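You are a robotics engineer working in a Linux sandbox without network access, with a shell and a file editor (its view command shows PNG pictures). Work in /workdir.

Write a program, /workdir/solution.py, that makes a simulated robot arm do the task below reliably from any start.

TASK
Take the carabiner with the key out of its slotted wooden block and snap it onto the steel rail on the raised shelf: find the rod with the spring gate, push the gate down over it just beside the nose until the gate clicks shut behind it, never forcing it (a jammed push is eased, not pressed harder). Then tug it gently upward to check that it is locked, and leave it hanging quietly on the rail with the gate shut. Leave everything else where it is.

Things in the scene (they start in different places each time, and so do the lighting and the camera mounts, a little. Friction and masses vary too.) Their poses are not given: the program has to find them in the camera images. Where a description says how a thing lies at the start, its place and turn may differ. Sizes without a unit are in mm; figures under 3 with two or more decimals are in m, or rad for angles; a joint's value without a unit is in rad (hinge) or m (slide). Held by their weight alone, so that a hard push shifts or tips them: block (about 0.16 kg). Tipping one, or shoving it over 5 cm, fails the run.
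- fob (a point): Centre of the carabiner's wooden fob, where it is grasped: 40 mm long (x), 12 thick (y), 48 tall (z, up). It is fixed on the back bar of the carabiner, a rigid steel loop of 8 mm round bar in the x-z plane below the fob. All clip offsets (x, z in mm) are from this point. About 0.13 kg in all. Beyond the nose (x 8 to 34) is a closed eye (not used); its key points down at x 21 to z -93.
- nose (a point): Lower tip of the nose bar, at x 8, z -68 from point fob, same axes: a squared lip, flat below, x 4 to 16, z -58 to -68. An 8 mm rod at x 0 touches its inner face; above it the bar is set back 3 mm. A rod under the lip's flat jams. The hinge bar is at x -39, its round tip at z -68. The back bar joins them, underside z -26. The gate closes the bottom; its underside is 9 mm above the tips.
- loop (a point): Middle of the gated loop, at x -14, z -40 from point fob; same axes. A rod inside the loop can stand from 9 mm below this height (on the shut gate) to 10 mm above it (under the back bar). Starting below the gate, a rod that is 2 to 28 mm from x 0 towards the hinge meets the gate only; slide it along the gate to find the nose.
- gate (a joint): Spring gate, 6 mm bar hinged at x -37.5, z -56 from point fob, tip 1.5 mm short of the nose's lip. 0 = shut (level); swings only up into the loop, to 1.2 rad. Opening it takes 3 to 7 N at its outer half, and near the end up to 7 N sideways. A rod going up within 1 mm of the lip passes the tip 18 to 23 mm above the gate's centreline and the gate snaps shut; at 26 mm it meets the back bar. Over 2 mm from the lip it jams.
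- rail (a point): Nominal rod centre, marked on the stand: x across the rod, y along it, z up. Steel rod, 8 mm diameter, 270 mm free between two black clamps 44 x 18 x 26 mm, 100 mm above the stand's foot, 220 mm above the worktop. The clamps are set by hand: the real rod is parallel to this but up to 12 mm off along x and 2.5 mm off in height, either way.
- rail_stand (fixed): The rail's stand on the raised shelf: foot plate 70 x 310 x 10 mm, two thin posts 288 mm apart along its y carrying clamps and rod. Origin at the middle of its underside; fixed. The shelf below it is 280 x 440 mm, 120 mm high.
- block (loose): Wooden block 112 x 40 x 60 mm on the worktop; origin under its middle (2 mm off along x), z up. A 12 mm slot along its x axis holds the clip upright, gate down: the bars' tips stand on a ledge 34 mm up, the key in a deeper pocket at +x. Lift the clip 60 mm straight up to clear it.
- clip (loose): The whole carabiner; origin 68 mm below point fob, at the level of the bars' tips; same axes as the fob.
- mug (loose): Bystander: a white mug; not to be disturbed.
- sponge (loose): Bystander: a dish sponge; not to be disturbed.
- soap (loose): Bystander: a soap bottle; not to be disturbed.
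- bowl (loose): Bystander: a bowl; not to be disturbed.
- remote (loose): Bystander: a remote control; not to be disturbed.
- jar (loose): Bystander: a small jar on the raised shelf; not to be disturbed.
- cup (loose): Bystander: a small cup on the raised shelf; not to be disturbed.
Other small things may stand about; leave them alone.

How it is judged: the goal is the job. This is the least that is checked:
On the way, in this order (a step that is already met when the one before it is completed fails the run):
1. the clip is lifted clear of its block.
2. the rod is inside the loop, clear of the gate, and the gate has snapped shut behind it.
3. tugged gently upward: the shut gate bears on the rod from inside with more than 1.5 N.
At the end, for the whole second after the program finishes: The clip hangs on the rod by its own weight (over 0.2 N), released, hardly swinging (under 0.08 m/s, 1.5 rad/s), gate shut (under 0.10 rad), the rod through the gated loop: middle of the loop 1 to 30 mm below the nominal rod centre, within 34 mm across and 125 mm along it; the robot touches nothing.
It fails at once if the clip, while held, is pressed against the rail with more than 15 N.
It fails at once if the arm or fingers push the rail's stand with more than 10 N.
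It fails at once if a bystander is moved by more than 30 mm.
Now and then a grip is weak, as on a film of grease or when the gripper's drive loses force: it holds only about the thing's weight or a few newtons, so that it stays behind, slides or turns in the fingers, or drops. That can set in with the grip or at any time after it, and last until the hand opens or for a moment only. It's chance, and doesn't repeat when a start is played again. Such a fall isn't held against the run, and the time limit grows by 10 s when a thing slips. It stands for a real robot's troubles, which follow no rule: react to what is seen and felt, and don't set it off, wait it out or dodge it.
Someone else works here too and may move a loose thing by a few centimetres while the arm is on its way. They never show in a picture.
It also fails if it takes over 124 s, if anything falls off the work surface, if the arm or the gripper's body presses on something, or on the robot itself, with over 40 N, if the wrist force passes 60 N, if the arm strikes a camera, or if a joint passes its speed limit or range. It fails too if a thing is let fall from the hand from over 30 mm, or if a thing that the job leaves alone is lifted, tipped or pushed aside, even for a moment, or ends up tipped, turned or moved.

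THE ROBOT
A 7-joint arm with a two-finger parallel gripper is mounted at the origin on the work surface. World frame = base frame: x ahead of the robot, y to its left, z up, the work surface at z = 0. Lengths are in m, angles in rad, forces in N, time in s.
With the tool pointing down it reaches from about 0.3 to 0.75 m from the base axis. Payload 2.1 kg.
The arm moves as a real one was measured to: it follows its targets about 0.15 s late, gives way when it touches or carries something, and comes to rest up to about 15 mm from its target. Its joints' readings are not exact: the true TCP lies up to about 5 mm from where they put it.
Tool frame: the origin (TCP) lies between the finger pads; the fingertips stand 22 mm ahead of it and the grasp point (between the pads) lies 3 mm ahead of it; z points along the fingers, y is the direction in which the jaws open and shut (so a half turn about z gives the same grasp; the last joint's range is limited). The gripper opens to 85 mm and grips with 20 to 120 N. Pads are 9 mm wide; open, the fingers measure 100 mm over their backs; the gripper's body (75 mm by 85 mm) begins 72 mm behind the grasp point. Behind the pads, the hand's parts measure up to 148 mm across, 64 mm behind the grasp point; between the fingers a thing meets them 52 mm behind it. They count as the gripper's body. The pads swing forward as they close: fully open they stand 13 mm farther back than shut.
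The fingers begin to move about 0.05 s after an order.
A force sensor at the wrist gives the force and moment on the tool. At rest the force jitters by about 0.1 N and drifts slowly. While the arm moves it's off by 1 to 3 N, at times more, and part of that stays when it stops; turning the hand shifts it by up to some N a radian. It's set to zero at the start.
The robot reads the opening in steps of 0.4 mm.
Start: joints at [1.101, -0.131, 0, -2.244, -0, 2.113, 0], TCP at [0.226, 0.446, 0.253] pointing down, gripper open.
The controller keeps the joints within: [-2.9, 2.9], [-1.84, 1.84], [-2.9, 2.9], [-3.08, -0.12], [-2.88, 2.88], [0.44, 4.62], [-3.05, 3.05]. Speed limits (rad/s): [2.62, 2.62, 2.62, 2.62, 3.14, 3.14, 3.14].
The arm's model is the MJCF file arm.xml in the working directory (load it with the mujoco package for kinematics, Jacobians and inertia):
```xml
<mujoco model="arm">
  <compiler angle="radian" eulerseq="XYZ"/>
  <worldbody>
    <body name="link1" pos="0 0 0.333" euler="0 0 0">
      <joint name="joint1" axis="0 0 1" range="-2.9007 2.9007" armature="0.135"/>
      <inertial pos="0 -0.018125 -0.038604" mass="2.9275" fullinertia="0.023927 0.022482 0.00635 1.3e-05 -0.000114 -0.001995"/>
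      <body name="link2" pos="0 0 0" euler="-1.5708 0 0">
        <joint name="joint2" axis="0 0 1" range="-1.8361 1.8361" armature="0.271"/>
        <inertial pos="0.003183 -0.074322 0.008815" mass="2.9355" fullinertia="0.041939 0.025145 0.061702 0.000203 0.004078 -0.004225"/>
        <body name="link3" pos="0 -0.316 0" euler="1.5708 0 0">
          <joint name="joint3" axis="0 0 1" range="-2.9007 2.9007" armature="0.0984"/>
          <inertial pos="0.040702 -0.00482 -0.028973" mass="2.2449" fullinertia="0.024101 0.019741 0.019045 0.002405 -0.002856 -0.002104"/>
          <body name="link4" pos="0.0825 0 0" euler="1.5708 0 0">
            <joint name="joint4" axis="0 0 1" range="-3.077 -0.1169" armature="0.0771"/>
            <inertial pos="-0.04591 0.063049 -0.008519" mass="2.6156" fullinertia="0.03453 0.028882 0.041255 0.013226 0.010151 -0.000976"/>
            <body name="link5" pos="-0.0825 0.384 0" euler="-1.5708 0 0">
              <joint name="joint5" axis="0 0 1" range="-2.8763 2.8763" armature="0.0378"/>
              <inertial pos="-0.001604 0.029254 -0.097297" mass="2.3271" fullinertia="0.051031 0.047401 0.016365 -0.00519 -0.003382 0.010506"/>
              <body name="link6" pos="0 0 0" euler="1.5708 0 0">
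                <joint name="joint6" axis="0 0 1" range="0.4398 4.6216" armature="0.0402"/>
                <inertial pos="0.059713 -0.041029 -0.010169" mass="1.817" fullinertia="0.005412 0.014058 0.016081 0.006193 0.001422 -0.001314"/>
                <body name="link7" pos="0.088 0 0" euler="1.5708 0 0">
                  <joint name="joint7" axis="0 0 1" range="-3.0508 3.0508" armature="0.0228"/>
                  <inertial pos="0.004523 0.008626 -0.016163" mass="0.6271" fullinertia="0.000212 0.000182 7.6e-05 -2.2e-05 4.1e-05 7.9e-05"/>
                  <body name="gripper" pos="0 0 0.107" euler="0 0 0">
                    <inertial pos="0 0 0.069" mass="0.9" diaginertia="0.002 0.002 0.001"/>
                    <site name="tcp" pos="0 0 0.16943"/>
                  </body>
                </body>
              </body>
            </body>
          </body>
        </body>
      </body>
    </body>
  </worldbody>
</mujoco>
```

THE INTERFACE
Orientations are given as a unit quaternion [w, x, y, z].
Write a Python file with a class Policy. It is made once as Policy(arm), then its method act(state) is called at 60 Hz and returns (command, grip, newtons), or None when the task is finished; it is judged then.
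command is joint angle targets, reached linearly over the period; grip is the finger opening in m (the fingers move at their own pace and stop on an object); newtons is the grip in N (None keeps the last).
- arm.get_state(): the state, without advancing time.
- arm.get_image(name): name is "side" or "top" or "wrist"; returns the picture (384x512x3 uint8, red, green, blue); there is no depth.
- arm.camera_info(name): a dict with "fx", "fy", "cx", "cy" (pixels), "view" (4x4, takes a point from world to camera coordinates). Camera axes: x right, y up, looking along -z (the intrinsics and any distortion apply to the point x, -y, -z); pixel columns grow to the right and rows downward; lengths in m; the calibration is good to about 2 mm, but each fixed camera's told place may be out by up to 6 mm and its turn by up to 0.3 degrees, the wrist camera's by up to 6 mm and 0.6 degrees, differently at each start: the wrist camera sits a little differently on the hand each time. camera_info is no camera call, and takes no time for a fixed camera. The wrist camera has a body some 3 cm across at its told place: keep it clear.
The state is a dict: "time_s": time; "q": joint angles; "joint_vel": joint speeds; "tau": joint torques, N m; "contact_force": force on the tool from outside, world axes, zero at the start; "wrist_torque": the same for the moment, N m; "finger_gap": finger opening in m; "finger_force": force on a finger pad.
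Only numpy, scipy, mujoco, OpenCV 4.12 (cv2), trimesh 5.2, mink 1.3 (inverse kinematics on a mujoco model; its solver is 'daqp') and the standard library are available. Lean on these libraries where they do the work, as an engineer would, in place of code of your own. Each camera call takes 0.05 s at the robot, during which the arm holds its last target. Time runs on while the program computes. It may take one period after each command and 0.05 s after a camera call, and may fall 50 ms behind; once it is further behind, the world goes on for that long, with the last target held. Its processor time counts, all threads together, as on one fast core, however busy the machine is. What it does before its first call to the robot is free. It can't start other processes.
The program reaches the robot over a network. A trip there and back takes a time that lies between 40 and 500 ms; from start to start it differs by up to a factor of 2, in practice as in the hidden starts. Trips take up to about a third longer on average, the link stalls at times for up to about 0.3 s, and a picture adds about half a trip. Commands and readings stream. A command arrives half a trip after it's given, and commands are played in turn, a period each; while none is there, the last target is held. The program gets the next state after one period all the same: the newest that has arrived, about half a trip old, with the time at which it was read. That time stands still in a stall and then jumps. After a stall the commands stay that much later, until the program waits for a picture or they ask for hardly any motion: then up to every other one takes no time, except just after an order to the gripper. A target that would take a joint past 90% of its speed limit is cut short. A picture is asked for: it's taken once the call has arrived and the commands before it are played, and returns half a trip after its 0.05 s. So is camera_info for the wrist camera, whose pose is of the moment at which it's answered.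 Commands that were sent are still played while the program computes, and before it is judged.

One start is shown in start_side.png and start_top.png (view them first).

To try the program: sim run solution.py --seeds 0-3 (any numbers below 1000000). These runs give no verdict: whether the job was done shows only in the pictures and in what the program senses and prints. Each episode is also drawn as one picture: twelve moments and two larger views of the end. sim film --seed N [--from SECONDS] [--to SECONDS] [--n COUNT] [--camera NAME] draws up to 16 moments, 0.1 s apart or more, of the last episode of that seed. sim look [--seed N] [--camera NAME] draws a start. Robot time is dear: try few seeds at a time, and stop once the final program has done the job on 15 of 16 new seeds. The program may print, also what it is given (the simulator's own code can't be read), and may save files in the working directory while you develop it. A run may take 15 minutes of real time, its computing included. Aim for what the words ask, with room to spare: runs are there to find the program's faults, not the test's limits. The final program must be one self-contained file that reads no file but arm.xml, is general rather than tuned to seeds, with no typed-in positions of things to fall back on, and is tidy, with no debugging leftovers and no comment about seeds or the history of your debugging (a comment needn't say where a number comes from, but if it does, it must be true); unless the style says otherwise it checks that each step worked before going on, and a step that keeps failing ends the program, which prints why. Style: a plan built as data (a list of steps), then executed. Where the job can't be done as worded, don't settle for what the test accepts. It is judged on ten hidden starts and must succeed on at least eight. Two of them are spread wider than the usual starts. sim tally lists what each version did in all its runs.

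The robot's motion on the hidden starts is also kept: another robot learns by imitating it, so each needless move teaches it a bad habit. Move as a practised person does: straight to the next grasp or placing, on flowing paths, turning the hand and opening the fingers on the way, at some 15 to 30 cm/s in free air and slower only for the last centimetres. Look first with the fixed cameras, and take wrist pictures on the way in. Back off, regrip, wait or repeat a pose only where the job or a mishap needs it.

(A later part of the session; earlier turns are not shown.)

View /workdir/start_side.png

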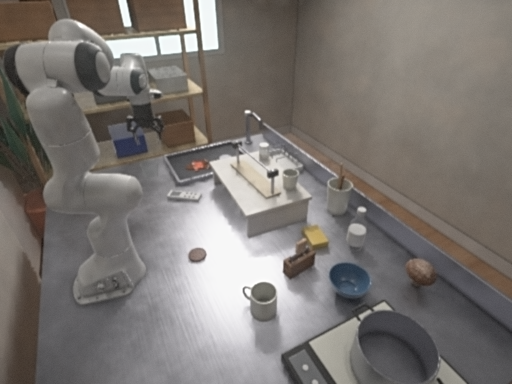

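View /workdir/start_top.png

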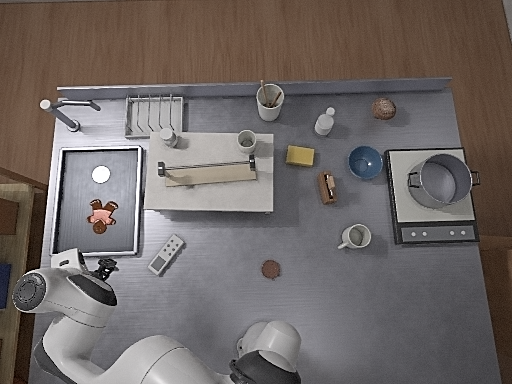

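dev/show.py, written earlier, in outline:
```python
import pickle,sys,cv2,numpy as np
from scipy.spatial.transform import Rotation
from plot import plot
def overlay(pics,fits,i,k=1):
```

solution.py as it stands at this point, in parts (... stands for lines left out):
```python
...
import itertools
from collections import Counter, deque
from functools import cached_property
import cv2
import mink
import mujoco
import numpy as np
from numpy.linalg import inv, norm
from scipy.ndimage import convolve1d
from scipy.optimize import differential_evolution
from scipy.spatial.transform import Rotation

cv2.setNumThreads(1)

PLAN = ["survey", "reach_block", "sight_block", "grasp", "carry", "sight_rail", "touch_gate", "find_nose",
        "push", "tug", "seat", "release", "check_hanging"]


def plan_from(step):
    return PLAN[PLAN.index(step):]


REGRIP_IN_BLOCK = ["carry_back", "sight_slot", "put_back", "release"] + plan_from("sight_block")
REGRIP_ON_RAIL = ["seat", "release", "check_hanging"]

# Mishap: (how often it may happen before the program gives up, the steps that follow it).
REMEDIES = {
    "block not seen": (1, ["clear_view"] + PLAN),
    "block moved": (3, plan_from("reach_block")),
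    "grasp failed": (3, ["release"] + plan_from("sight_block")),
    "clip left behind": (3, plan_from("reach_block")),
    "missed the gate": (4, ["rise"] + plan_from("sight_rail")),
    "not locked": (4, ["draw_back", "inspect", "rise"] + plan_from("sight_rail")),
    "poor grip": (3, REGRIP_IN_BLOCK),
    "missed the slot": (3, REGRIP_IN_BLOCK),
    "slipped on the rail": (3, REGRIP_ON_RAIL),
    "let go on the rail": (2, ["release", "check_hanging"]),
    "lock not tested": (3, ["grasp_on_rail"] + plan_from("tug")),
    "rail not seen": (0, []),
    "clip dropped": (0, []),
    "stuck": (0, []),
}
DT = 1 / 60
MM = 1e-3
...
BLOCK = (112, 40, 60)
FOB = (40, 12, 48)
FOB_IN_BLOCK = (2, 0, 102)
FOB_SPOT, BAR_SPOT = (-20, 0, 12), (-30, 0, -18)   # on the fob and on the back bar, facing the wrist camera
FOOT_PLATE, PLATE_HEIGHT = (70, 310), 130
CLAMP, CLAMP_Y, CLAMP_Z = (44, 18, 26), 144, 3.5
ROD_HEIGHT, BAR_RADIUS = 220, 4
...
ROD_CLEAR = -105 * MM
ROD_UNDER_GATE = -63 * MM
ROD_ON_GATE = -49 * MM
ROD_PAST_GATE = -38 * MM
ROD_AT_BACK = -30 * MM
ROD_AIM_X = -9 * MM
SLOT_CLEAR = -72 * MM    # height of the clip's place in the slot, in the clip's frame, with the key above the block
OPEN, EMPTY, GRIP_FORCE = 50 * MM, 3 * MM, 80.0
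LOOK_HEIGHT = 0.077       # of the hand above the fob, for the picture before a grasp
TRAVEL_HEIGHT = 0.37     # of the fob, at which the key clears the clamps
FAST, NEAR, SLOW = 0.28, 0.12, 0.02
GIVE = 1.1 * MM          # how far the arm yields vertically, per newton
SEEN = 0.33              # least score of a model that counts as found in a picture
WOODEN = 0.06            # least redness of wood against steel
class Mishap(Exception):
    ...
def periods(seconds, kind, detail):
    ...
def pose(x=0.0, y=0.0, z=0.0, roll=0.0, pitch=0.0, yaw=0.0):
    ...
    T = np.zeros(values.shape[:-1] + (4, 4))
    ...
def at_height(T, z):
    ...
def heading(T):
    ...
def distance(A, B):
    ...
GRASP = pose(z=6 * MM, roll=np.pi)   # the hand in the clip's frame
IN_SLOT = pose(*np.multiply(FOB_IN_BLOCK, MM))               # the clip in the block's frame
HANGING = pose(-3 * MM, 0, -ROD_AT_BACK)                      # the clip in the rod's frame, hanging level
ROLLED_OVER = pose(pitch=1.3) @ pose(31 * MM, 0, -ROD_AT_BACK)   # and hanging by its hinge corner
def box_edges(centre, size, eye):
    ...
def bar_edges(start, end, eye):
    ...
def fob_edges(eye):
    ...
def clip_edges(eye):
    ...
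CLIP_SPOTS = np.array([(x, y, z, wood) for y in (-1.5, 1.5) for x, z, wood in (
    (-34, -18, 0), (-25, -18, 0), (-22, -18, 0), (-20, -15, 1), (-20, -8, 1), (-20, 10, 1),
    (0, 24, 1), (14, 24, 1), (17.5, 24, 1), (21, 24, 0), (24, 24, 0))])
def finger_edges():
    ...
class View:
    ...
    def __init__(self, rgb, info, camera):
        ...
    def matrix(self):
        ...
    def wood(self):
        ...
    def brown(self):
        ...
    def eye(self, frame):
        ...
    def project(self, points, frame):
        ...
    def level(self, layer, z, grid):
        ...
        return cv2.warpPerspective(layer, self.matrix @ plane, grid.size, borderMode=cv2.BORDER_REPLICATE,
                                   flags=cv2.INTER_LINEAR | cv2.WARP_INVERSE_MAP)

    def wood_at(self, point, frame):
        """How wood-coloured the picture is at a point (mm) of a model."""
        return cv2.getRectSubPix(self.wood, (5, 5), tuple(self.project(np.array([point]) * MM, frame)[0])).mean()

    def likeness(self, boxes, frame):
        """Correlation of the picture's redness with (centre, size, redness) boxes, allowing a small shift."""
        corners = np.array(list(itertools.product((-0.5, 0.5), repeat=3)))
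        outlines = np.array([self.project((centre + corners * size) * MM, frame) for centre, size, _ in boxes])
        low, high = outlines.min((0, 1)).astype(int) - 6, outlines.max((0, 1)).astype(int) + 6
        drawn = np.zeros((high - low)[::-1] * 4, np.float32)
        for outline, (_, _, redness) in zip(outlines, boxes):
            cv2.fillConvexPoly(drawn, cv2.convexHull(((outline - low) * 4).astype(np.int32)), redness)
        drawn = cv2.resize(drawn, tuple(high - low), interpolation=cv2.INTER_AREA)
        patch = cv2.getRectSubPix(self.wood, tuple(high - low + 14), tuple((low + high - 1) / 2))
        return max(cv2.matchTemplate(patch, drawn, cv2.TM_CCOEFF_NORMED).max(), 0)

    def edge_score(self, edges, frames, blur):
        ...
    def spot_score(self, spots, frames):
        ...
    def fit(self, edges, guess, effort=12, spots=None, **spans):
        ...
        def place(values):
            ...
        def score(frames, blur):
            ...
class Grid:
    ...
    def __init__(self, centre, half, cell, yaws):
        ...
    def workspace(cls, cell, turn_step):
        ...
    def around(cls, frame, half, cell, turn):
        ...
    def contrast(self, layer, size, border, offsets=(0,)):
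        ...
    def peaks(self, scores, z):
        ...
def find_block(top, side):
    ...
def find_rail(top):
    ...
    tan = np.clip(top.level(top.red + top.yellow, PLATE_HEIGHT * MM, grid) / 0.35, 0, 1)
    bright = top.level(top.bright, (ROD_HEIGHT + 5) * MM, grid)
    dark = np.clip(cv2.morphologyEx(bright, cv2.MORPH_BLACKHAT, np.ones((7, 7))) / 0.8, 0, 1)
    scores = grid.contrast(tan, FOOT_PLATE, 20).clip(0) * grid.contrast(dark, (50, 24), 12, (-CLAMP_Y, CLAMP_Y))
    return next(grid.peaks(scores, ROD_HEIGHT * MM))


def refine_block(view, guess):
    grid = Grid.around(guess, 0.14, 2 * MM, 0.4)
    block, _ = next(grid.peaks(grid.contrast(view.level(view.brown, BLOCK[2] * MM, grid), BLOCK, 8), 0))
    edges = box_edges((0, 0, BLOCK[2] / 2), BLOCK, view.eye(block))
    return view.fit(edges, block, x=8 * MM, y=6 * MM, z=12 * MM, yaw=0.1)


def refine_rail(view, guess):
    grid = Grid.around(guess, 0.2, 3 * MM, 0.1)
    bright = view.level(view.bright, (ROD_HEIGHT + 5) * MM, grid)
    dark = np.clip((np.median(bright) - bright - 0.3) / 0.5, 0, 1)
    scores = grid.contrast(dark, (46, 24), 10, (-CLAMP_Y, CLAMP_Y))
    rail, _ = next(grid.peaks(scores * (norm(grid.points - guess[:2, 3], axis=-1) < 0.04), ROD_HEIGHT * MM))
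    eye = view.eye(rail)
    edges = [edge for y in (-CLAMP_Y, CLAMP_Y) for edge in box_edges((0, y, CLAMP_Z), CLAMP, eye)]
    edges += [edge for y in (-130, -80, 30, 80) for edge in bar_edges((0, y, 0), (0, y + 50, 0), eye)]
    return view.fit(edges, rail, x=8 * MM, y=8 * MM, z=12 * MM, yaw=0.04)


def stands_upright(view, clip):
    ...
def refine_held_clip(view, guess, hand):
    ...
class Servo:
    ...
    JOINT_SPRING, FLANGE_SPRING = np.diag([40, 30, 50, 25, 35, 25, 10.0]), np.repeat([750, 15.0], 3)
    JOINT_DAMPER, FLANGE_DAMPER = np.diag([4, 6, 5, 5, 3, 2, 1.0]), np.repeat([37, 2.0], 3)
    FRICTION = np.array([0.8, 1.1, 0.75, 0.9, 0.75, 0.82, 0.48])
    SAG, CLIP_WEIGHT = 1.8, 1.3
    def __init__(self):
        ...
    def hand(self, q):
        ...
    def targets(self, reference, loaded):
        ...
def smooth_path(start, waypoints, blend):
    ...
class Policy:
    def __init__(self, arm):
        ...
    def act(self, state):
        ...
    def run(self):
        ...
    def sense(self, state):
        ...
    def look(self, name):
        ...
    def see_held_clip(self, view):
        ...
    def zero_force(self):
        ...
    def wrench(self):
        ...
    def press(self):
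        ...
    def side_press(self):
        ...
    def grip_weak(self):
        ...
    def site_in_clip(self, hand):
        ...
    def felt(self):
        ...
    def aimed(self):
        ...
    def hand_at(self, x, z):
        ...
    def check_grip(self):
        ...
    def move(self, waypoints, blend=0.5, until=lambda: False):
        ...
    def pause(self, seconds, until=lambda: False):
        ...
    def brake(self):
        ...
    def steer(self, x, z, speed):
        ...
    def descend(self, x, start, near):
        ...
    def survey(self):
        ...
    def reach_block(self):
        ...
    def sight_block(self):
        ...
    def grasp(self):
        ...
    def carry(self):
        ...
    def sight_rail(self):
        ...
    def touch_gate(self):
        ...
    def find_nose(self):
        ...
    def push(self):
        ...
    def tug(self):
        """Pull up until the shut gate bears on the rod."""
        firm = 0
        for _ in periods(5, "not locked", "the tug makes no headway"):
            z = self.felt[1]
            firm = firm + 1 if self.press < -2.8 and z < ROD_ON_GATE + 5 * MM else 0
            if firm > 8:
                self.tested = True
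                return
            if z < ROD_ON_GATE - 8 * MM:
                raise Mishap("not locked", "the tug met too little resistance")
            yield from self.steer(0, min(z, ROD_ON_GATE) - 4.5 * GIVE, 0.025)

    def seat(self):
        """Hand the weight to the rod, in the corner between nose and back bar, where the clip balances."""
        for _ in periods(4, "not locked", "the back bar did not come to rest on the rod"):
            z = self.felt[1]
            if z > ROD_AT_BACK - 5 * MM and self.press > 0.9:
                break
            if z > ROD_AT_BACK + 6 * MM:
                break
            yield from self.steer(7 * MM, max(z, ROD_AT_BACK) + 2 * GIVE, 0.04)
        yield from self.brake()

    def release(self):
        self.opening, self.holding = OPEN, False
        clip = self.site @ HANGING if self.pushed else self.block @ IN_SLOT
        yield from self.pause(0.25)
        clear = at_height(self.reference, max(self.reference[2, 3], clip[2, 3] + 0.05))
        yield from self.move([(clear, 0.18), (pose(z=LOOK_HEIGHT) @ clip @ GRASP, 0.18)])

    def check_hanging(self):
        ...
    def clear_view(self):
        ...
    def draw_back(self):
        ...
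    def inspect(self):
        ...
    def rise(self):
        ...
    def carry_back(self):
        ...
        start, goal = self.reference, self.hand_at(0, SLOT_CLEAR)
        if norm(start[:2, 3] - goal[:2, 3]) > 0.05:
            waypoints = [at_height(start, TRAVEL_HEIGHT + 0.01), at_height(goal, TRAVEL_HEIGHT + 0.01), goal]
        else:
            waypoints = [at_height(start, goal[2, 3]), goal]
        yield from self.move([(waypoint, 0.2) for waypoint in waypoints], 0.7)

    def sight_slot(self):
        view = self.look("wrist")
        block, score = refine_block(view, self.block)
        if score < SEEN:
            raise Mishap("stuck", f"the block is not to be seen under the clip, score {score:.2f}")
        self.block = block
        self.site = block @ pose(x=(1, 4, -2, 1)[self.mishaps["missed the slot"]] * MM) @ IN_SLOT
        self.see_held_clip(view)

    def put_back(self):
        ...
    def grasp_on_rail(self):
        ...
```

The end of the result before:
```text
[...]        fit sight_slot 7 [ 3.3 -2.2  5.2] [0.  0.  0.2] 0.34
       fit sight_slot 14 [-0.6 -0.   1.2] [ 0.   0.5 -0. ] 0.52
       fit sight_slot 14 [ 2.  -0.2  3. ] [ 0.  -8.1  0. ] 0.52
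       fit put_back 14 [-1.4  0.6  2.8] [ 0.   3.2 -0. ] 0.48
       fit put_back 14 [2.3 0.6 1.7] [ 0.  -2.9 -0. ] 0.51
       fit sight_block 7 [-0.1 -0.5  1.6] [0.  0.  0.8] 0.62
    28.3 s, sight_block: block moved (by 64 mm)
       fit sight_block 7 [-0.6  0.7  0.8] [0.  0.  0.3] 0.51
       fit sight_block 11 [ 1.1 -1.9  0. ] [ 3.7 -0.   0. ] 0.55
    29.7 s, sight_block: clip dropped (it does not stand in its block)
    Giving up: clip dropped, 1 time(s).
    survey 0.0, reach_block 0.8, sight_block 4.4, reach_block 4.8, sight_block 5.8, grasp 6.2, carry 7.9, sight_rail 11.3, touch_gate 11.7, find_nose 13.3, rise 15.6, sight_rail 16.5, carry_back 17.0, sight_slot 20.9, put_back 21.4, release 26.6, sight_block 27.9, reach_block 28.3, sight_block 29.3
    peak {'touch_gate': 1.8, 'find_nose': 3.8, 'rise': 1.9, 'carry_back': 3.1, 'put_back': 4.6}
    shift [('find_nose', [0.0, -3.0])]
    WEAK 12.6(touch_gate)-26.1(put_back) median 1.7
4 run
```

```bash
cd /workdir; python dev/show.py r13_0 15 30; cp pics/z.png pics/z2.png; python dev/show.py r11_0 15 38; python dev/show.py pics r13_0 r11_0 r12_0; sim film --seed 13 --from 21.5 --to 28 --n 16 --camera wrist
```

View /workdir/pics/w.png

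View /workdir/pics/z2.png

View /workdir/pics/z.png

```text
picture: /workdir/pics/part_1_13.png
```

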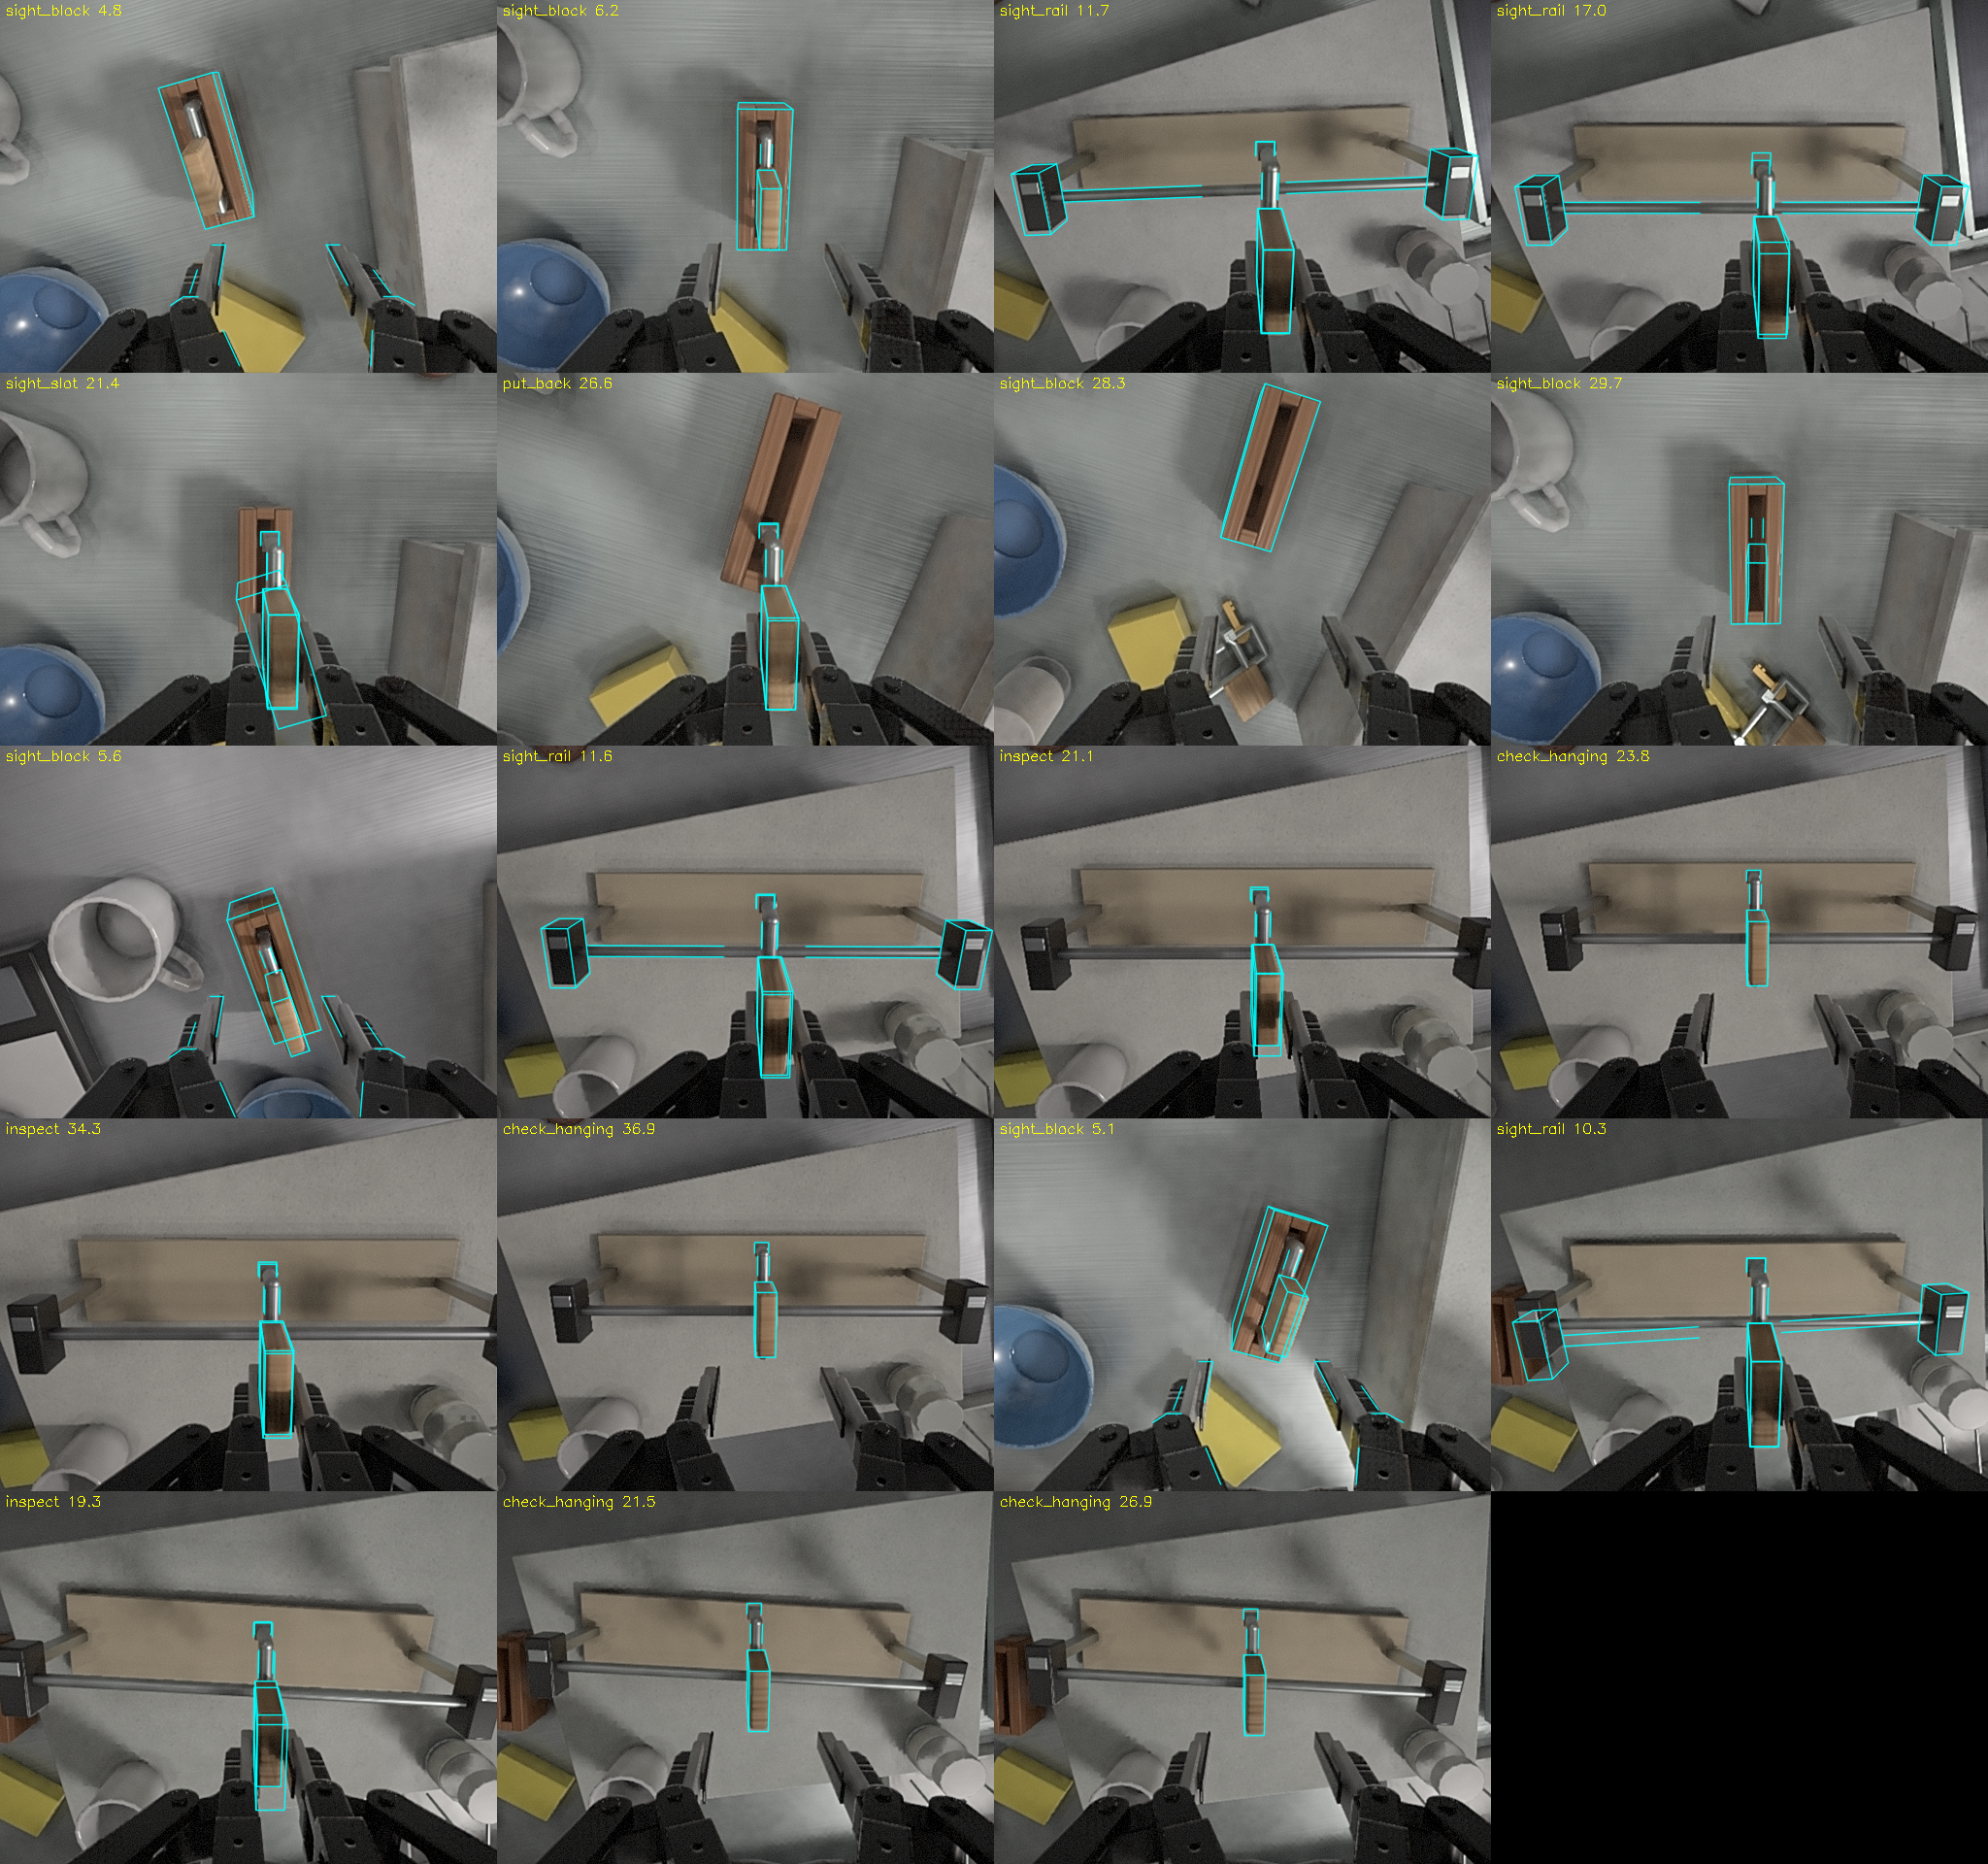

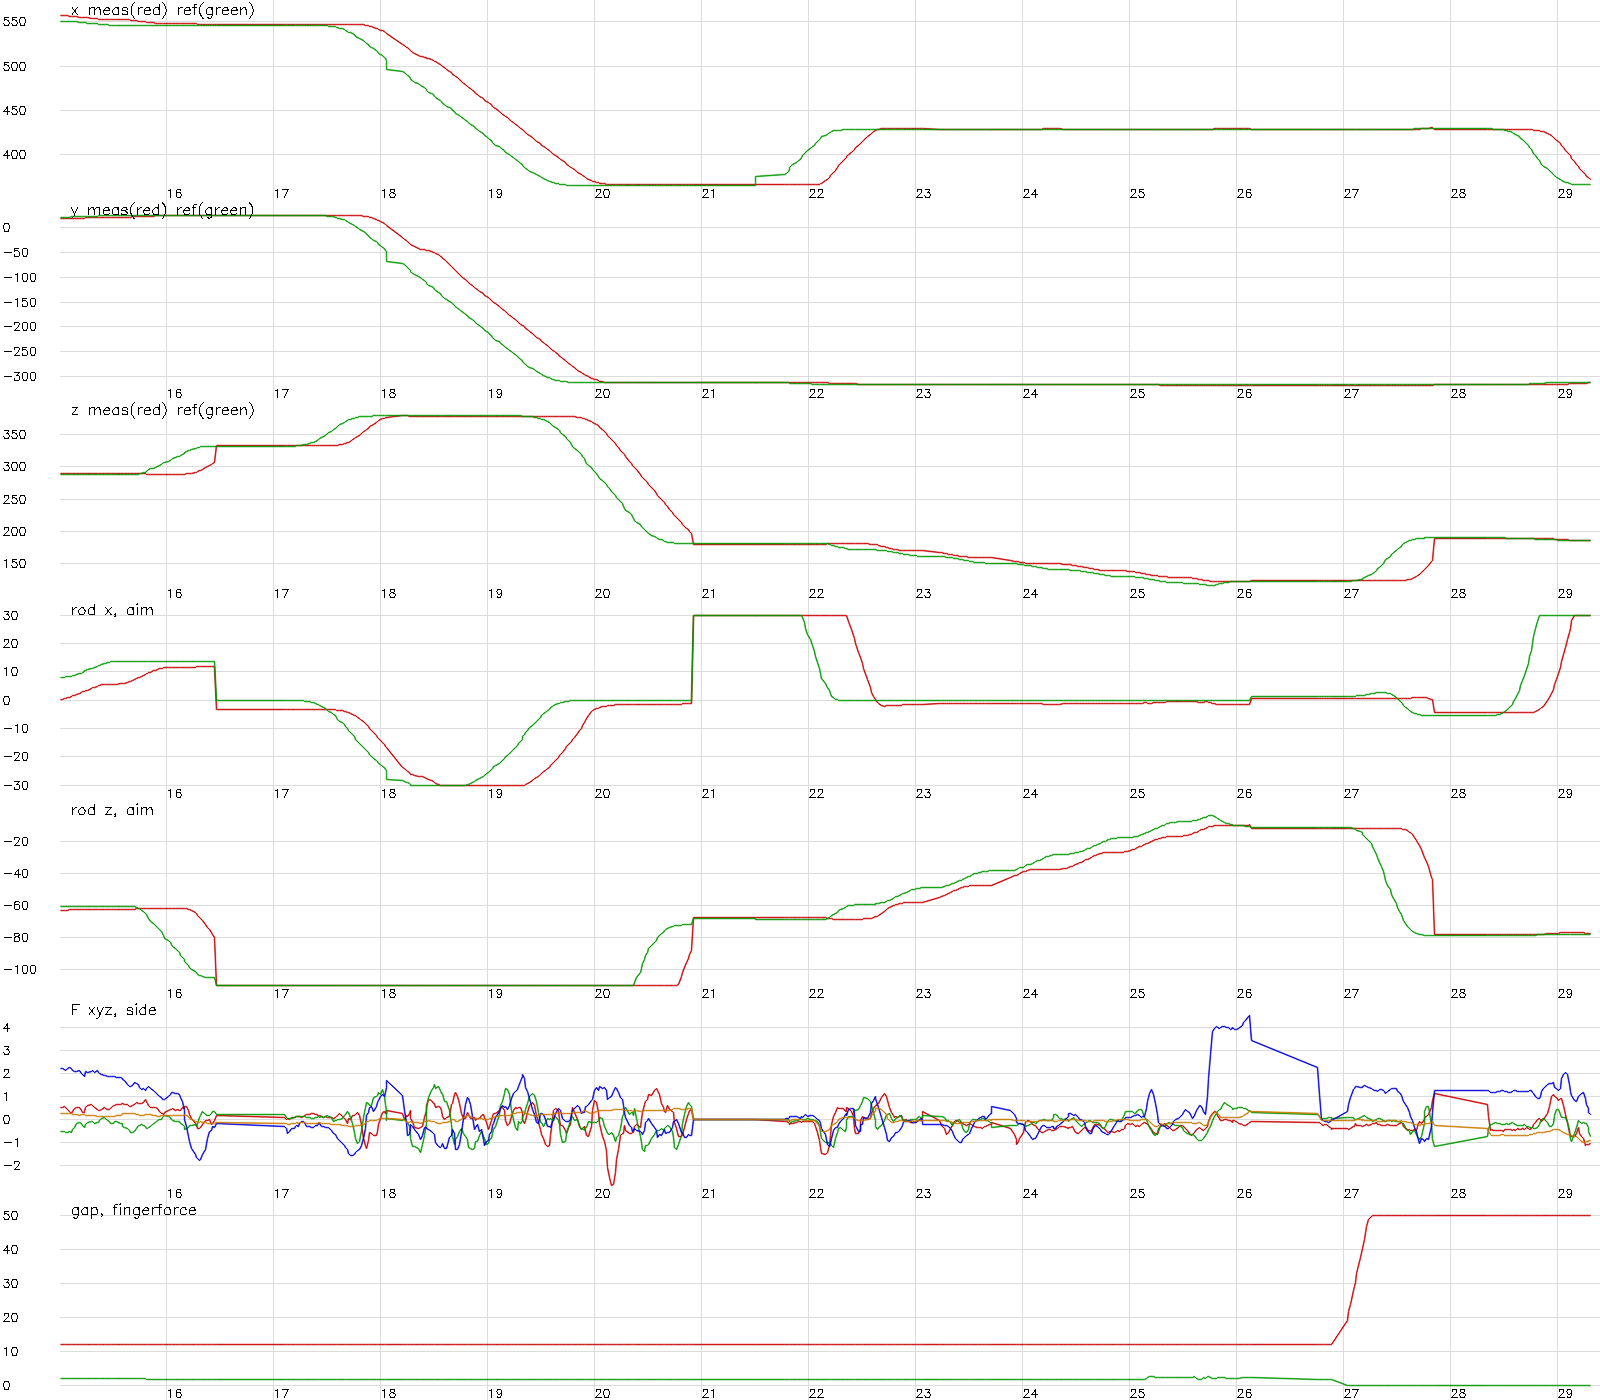

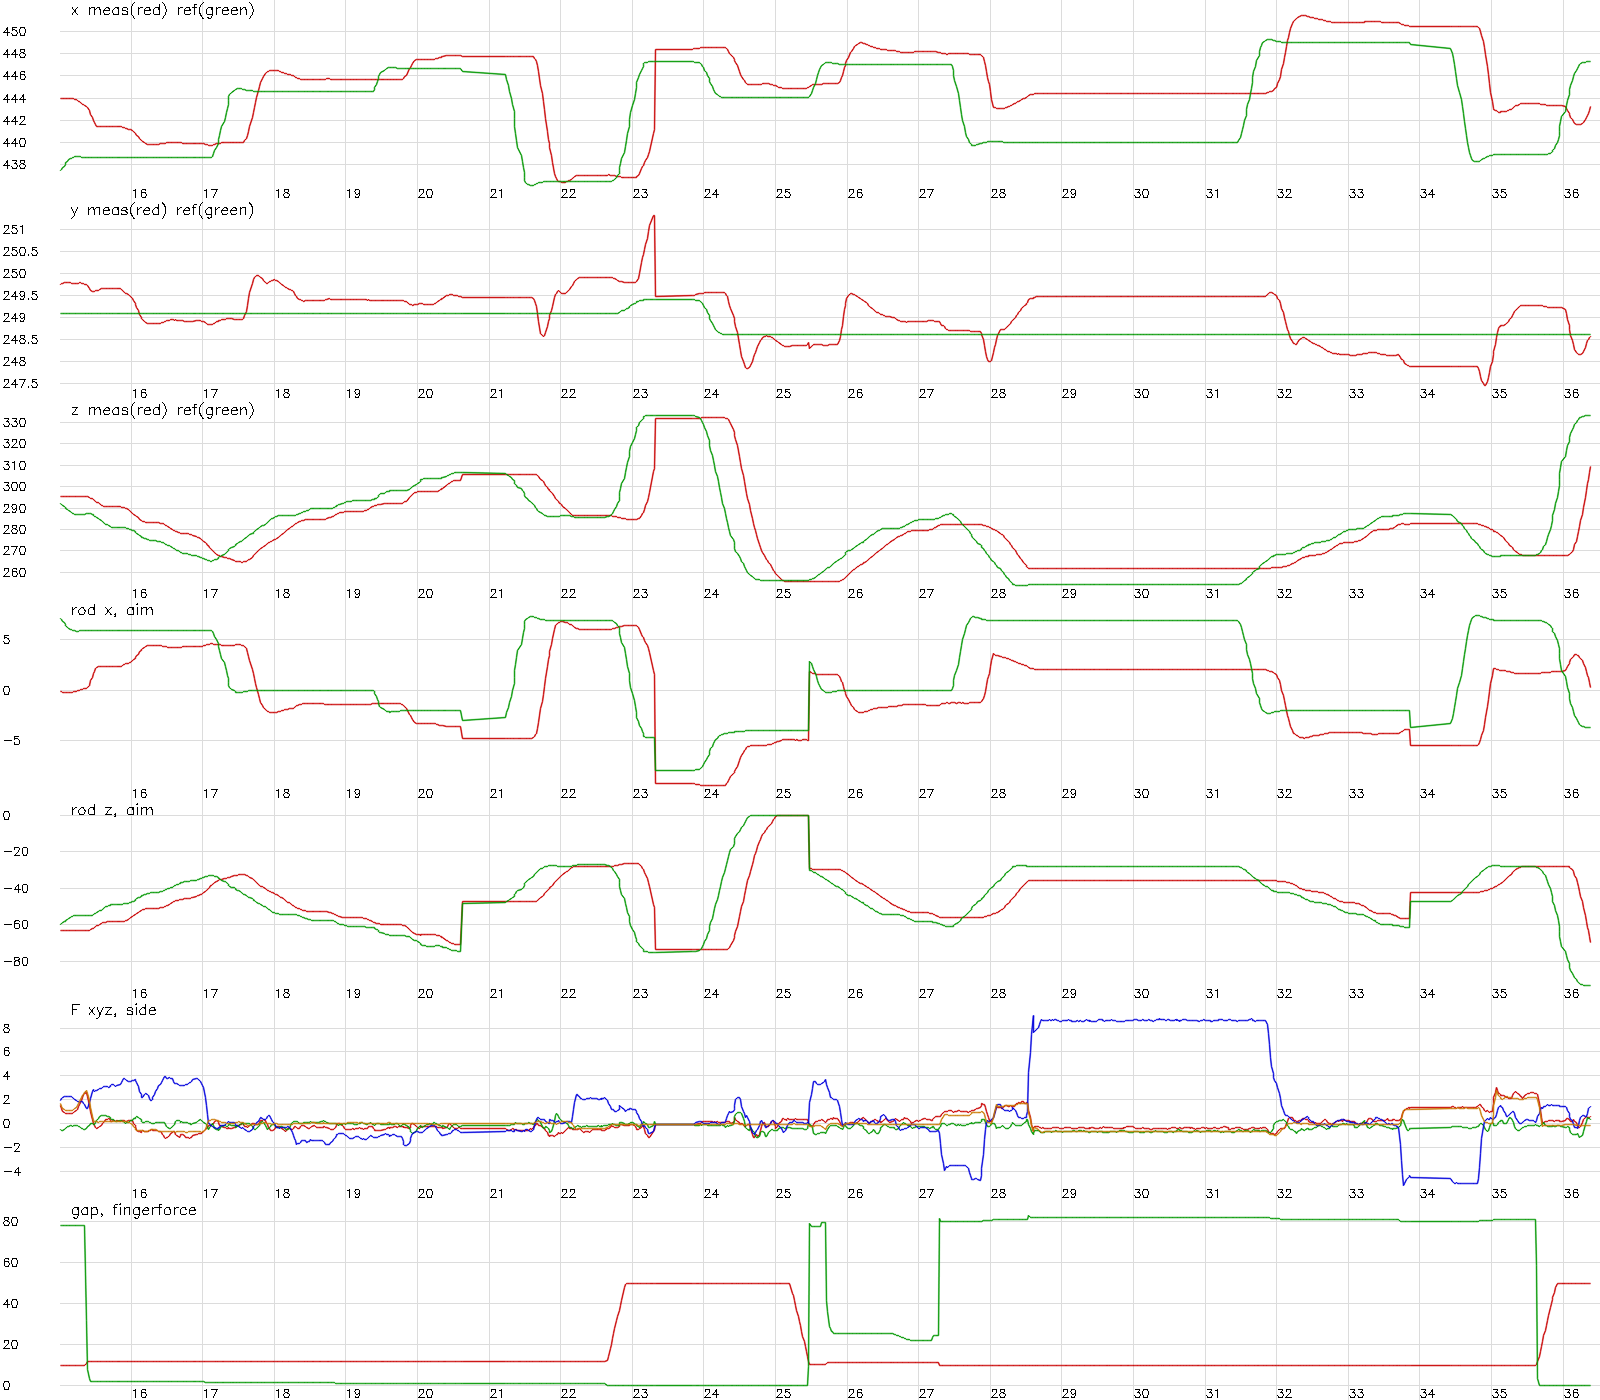

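```bash
cd /workdir; python - <<'E'
s=open('solution.py').read()
def rep(a,b):
    global s
    assert a in s,a
    s=s.replace(a,b)
a=s.index('def refine_block');b=s.index('def refine_rail')
s=s[:a]+'''def refine_block(view, guess, held_clip=None):
    """The block in a wrist picture. A held clip hides its far half, and its fob is wood as well."""
    brown = view.brown.copy()
    if held_clip is not None:
        cv2.fillConvexPoly(brown, view.outline((0, 0, 0), np.add(FOB, 6), held_clip).astype(np.int32), 0)
    grid = Grid.around(guess, 0.14, 2 * MM, 0.4)
    block, _ = next(grid.peaks(grid.contrast(view.level(brown, BLOCK[2] * MM, grid), BLOCK, 8), guess[2, 3]))
    slot = np.array([(-38, -6, 60), (-46, -6, 60), (-46, 6, 60), (-38, 6, 60)]) * MM
    edges = np.array(box_edges((0, 0, BLOCK[2] / 2), BLOCK, view.eye(block)) + [slot[k:k + 2] for k in range(3)])
    if held_clip is None:
        return view.fit(edges, block, 20, x=10 * MM, y=6 * MM, z=10 * MM, yaw=0.1)
    edges = edges[edges[:, :, 0].min(1) < 0]
    edges[:, :, 0] = edges[:, :, 0].clip(max=15 * MM)
    return view.fit(edges, block, 20, x=12 * MM, y=8 * MM, yaw=0.15)


'''+s[b:]
rep('''    def likeness(self, boxes, frame):''','''    def outline(self, centre, size, frame):
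        """The outline of a box (mm), in pixels."""
        corners = np.array(list(itertools.product((-0.5, 0.5), repeat=3))) * size + centre
        return cv2.convexHull(self.project(corners * MM, frame).astype(np.float32))[:, 0]

    def likeness(self, boxes, frame):''')
rep('''        corners = np.array(list(itertools.product((-0.5, 0.5), repeat=3)))
        outlines = np.array([self.project((centre + corners * size) * MM, frame) for centre, size, _ in boxes])
        low, high = outlines.min((0, 1)).astype(int) - 6, outlines.max((0, 1)).astype(int) + 6
''','''        outlines = [self.outline(centre, size, frame) for centre, size, _ in boxes]
        low, high = np.vstack(outlines).min(0).astype(int) - 6, np.vstack(outlines).max(0).astype(int) + 6
''')
rep('cv2.convexHull(((outline - low) * 4).astype(np.int32))','((outline - low) * 4).astype(np.int32)')
rep('''    bright = view.level(view.bright, (ROD_HEIGHT + 5) * MM, grid)
    dark = np.clip((np.median(bright) - bright - 0.3) / 0.5, 0, 1)
    scores = grid.contrast(dark, (46, 24), 10, (-CLAMP_Y, CLAMP_Y))''','''    black = np.clip((np.median(view.bright) - view.bright - 0.3) / 0.5, 0, 1) * (1 - view.brown)
    scores = grid.contrast(view.level(black, (ROD_HEIGHT + 5) * MM, grid), (46, 28), 10, (-CLAMP_Y, CLAMP_Y))''')
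rep('return view.fit(edges, rail, x=8 * MM, y=8 * MM, z=12 * MM, yaw=0.04)','return view.fit(edges, rail, 20, x=10 * MM, y=8 * MM, z=12 * MM, yaw=0.07)')
rep('''        block, score = refine_block(view, self.block)
        if score < SEEN:
            raise Mishap("stuck", f"the block is not to be seen under the clip, score {score:.2f}")
        self.block = block
        self.site = block @ pose(x=(1, 4, -2, 1)[self.mishaps["missed the slot"]] * MM) @ IN_SLOT
        self.see_held_clip(view)
''','''        self.block, score = refine_block(view, self.block, self.see_held_clip(view))
        if score < SEEN + 0.07:
            raise Mishap("missed the slot", f"the block is not to be seen under the clip, score {score:.2f}")
        self.site = self.block @ pose(x=(1, 4, -2, 1)[self.mishaps["missed the slot"]] * MM) @ IN_SLOT
''')
rep('''                self.tested = True
''','''                self.site, self.tested = self.site @ pose(z=ROD_ON_GATE - z), True
''')
a=s.index('        for _ in periods(4, "not locked", "the back bar');b=s.index('    def release')
s=s[:a]+'''        for _ in periods(4, "not locked", "the back bar did not come to rest on the rod"):
            z, press = self.felt[1], self.press
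            if z > ROD_AT_BACK + 6 * MM or press > (0.9 if z > ROD_AT_BACK - 5 * MM else 3.5):
                break
            yield from self.steer(7 * MM, min(max(z, ROD_AT_BACK) + 2 * GIVE, z + 10 * MM), 0.04)
        if z < ROD_AT_BACK - 12 * MM:
            raise Mishap("not locked", "something other than the back bar is on the rod")
        yield from self.brake()

'''+s[b:]
rep("        grid = Grid.around(guess, 0.14","        grid = Grid.around(guess, 0.14") if False else None
open('solution.py','w').write(s)
E
cat > dev/off.py <<'E'
import pickle,sys,time,glob;sys.path.insert(0,'.')
from solution import *
from show import overlay,sheet
np.set_printoptions(precision=1,suppress=True)
V=lambda p:View(p[1],p[2],inv(p[2]['view']))
FITS=[];_f=View.fit
def f(s,e,g,*a,**k):
    r=_f(s,e,g,*a,**k);FITS[:]=[(np.array(e),s.matrix@r[0])];return r
View.fit=f
out={}
for fn in sorted(glob.glob('data/r*_*.pkl')):
    log,pics,fits=pickle.load(open(fn,'rb'))
    for i,p in enumerate(pics):
        if p[4] not in sys.argv[1:]: continue
        v=V(p);c=p[6];t=time.process_time()
        if p[4]=='sight_block': r,s=refine_block(v,at_height(c['block'],0));old=pics[min(i+1,len(pics)-1)][6]['block']
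        if p[4]=='sight_slot': r,s=refine_block(v,c['block'],c['hand']@c['held']);old=c['block']
        if p[4]=='sight_rail': r,s=refine_rail(v,c['rail']);old=pics[min(i+1,len(pics)-1)][6]['rail']
        d=inv(old)@r;print(fn[5:-4],p[4],d[:3,3]*1e3,'%.1f z %.1f s %.2f t %.2f'%(np.degrees(heading(d)),r[2,3]*1e3,s,time.process_time()-t))
        im=overlay(pics,[(i,*FITS[0],0)],i);out.setdefault(p[4],[]).append(im[60:300] if p[4]=='sight_rail' else im[:320,140:340])
for k,W in out.items(): sheet(W,f'pics/o_{k}.png',4 if k=='sight_rail' else 10)
E
python dev/off.py sight_block sight_slot sight_rail | sort -k2,2 -s
```

View /workdir/pics/o_sight_slot.png

```text
r10_0 sight_block [ 0.5 -4.5  0.6] -0.1 z -1.9 s 0.58 t 0.08
r10_1 sight_block [ 0.4 -4.2  0.9] 0.1 z 0.1 s 0.68 t 0.06
r10_1 sight_block [-0.1 -0.1  0.6] -0.1 z -2.1 s 0.59 t 0.05
r11_0 sight_block [ 4.9  2.8 -3.6] -2.0 z 3.1 s 0.58 t 0.06
r12_0 sight_block [-1.2  0.8  2.4] -0.6 z 4.2 s 0.59 t 0.04
r13_0 sight_block [ 1.4  3.9 -0.1] -0.6 z 0.9 s 0.55 t 0.06
r13_0 sight_block [-0.2 -0.   0.5] 0.0 z 1.2 s 0.53 t 0.07
r13_0 sight_block [0.2 0.1 0.5] -0.0 z 2.1 s 0.63 t 0.07
r13_0 sight_block [1.3 0.7 0.1] -0.2 z 1.7 s 0.54 t 0.08
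r2_0 sight_block [-0.5  0.1  0.2] 0.1 z -2.7 s 0.60 t 0.08
r3_0 sight_block [ 1.1  2.5 -0.7] 0.1 z 0.2 s 0.55 t 0.05
r3_1 sight_block [ 0.5  2.4 -0.7] 0.0 z 1.0 s 0.55 t 0.05
r3_1 sight_block [ 0.1  0.1 -0.3] -0.0 z 0.8 s 0.55 t 0.05
r4_0 sight_block [ 0.1 -0.7 -0.4] -0.1 z -3.7 s 0.56 t 0.05
r4_1 sight_block [ 0.  -0.9 -0. ] -0.2 z -3.5 s 0.56 t 0.06
r4_1 sight_block [-0.4  0.3  1.7] -0.2 z -2.0 s 0.52 t 0.05
r5_0 sight_block [ 0.1  2.4 -0.1] -0.1 z -2.2 s 0.59 t 0.05
r5_1 sight_block [0.2 2.2 0.9] -0.0 z -1.8 s 0.59 t 0.05
r6_0 sight_block [ 0.2  3.3 -0.5] -0.5 z 2.5 s 0.62 t 0.05
r6_1 sight_block [ 0.1  3.5 -0.3] -0.3 z 2.7 s 0.64 t 0.06
r7_0 sight_block [-0.1 -0.6  0.1] 0.1 z 0.4 s 0.55 t 0.04
r7_1 sight_block [ 0.2 -0.6 -0.3] 0.4 z 0.1 s 0.57 t 0.04
r8_0 sight_block [-0.3 -1.2  0.7] -0.1 z -1.2 s 0.59 t 0.05
r8_1 sight_block [-0.2 -1.3  0. ] -0.6 z -1.6 s 0.59 t 0.05
r9_0 sight_block [ 0.   3.5 -0.4] 0.3 z -0.2 s 0.52 t 0.05
r9_1 sight_block [-0.3  3.2 -0.3] 0.1 z 0.2 s 0.52 t 0.05
r10_0 sight_rail [-5.  -9.2  0.7] 0.1 z 216.8 s 0.48 t 0.11
r10_1 sight_rail [-0.  -0.1 -0.1] 0.0 z 218.9 s 0.49 t 0.11
r10_1 sight_rail [ 0.  0. -0.] -0.0 z 217.0 s 0.47 t 0.10
r10_1 sight_rail [-0.1 -0.  -0. ] -0.0 z 219.2 s 0.50 t 0.08
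r11_0 sight_rail [-0.1  0.   0.1] 0.0 z 220.6 s 0.49 t 0.08
r12_0 sight_rail [-6.8  0.9  1.2] -3.2 z 225.8 s 0.48 t 0.08
r13_0 sight_rail [-0.1 -0.1  0.3] -0.0 z 225.1 s 0.47 t 0.12
r13_0 sight_rail [ 0.6  0.9 -1.6] -0.0 z 223.7 s 0.45 t 0.12
r2_0 sight_rail [-4.4 -0.   1.6] 0.0 z 216.6 s 0.48 t 0.08
r3_0 sight_rail [-4.1  1.9  5.9] -0.1 z 222.2 s 0.47 t 0.08
r3_1 sight_rail [ 0.1  0.1 -0.1] 0.0 z 222.2 s 0.48 t 0.08
r4_0 sight_rail [-3.6 -7.4  4.9] -0.2 z 217.4 s 0.42 t 0.08
r4_1 sight_rail [ 0.  -0.1 -0.1] 0.0 z 217.4 s 0.42 t 0.08
r4_1 sight_rail [ 0.1 -0.  -0.2] 0.0 z 217.2 s 0.45 t 0.09
r5_0 sight_rail [-3.8 -2.8  5.6] -0.3 z 218.8 s 0.51 t 0.09
r5_1 sight_rail [-0.6  0.9 -2.3] 0.2 z 216.6 s 0.51 t 0.08
r6_0 sight_rail [-3.  -5.7  8.2] -0.3 z 224.1 s 0.47 t 0.09
r6_1 sight_rail [0.5 0.1 0.1] -0.3 z 224.0 s 0.46 t 0.07
r7_0 sight_rail [-3.4  0.6  5.1] 0.1 z 223.1 s 0.48 t 0.08
r7_1 sight_rail [-0.   0.1  0.1] 0.0 z 222.8 s 0.48 t 0.08
r8_0 sight_rail [-5.1  1.4  6.2] -0.0 z 220.5 s 0.48 t 0.08
r8_1 sight_rail [-0.1 -0.  -0.1] 0.0 z 220.5 s 0.49 t 0.07
r9_0 sight_rail [-4.7 -3.9  5.1] 0.0 z 221.5 s 0.47 t 0.09
r9_1 sight_rail [-0.   0.2  0.2] -0.0 z 221.6 s 0.47 t 0.08
r10_1 sight_slot [-2.4 -1.9  0. ] -1.8 z -0.8 s 0.71 t 0.05
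r10_1 sight_slot [-47.    1.6   0. ] -14.0 z -3.9 s 0.69 t 0.04
r13_0 sight_slot [-1.8 -0.9  0. ] -1.8 z 0.7 s 0.62 t 0.06
r4_1 sight_slot [-0.  -0.3  0. ] -0.8 z -3.5 s 0.52 t 0.04
```

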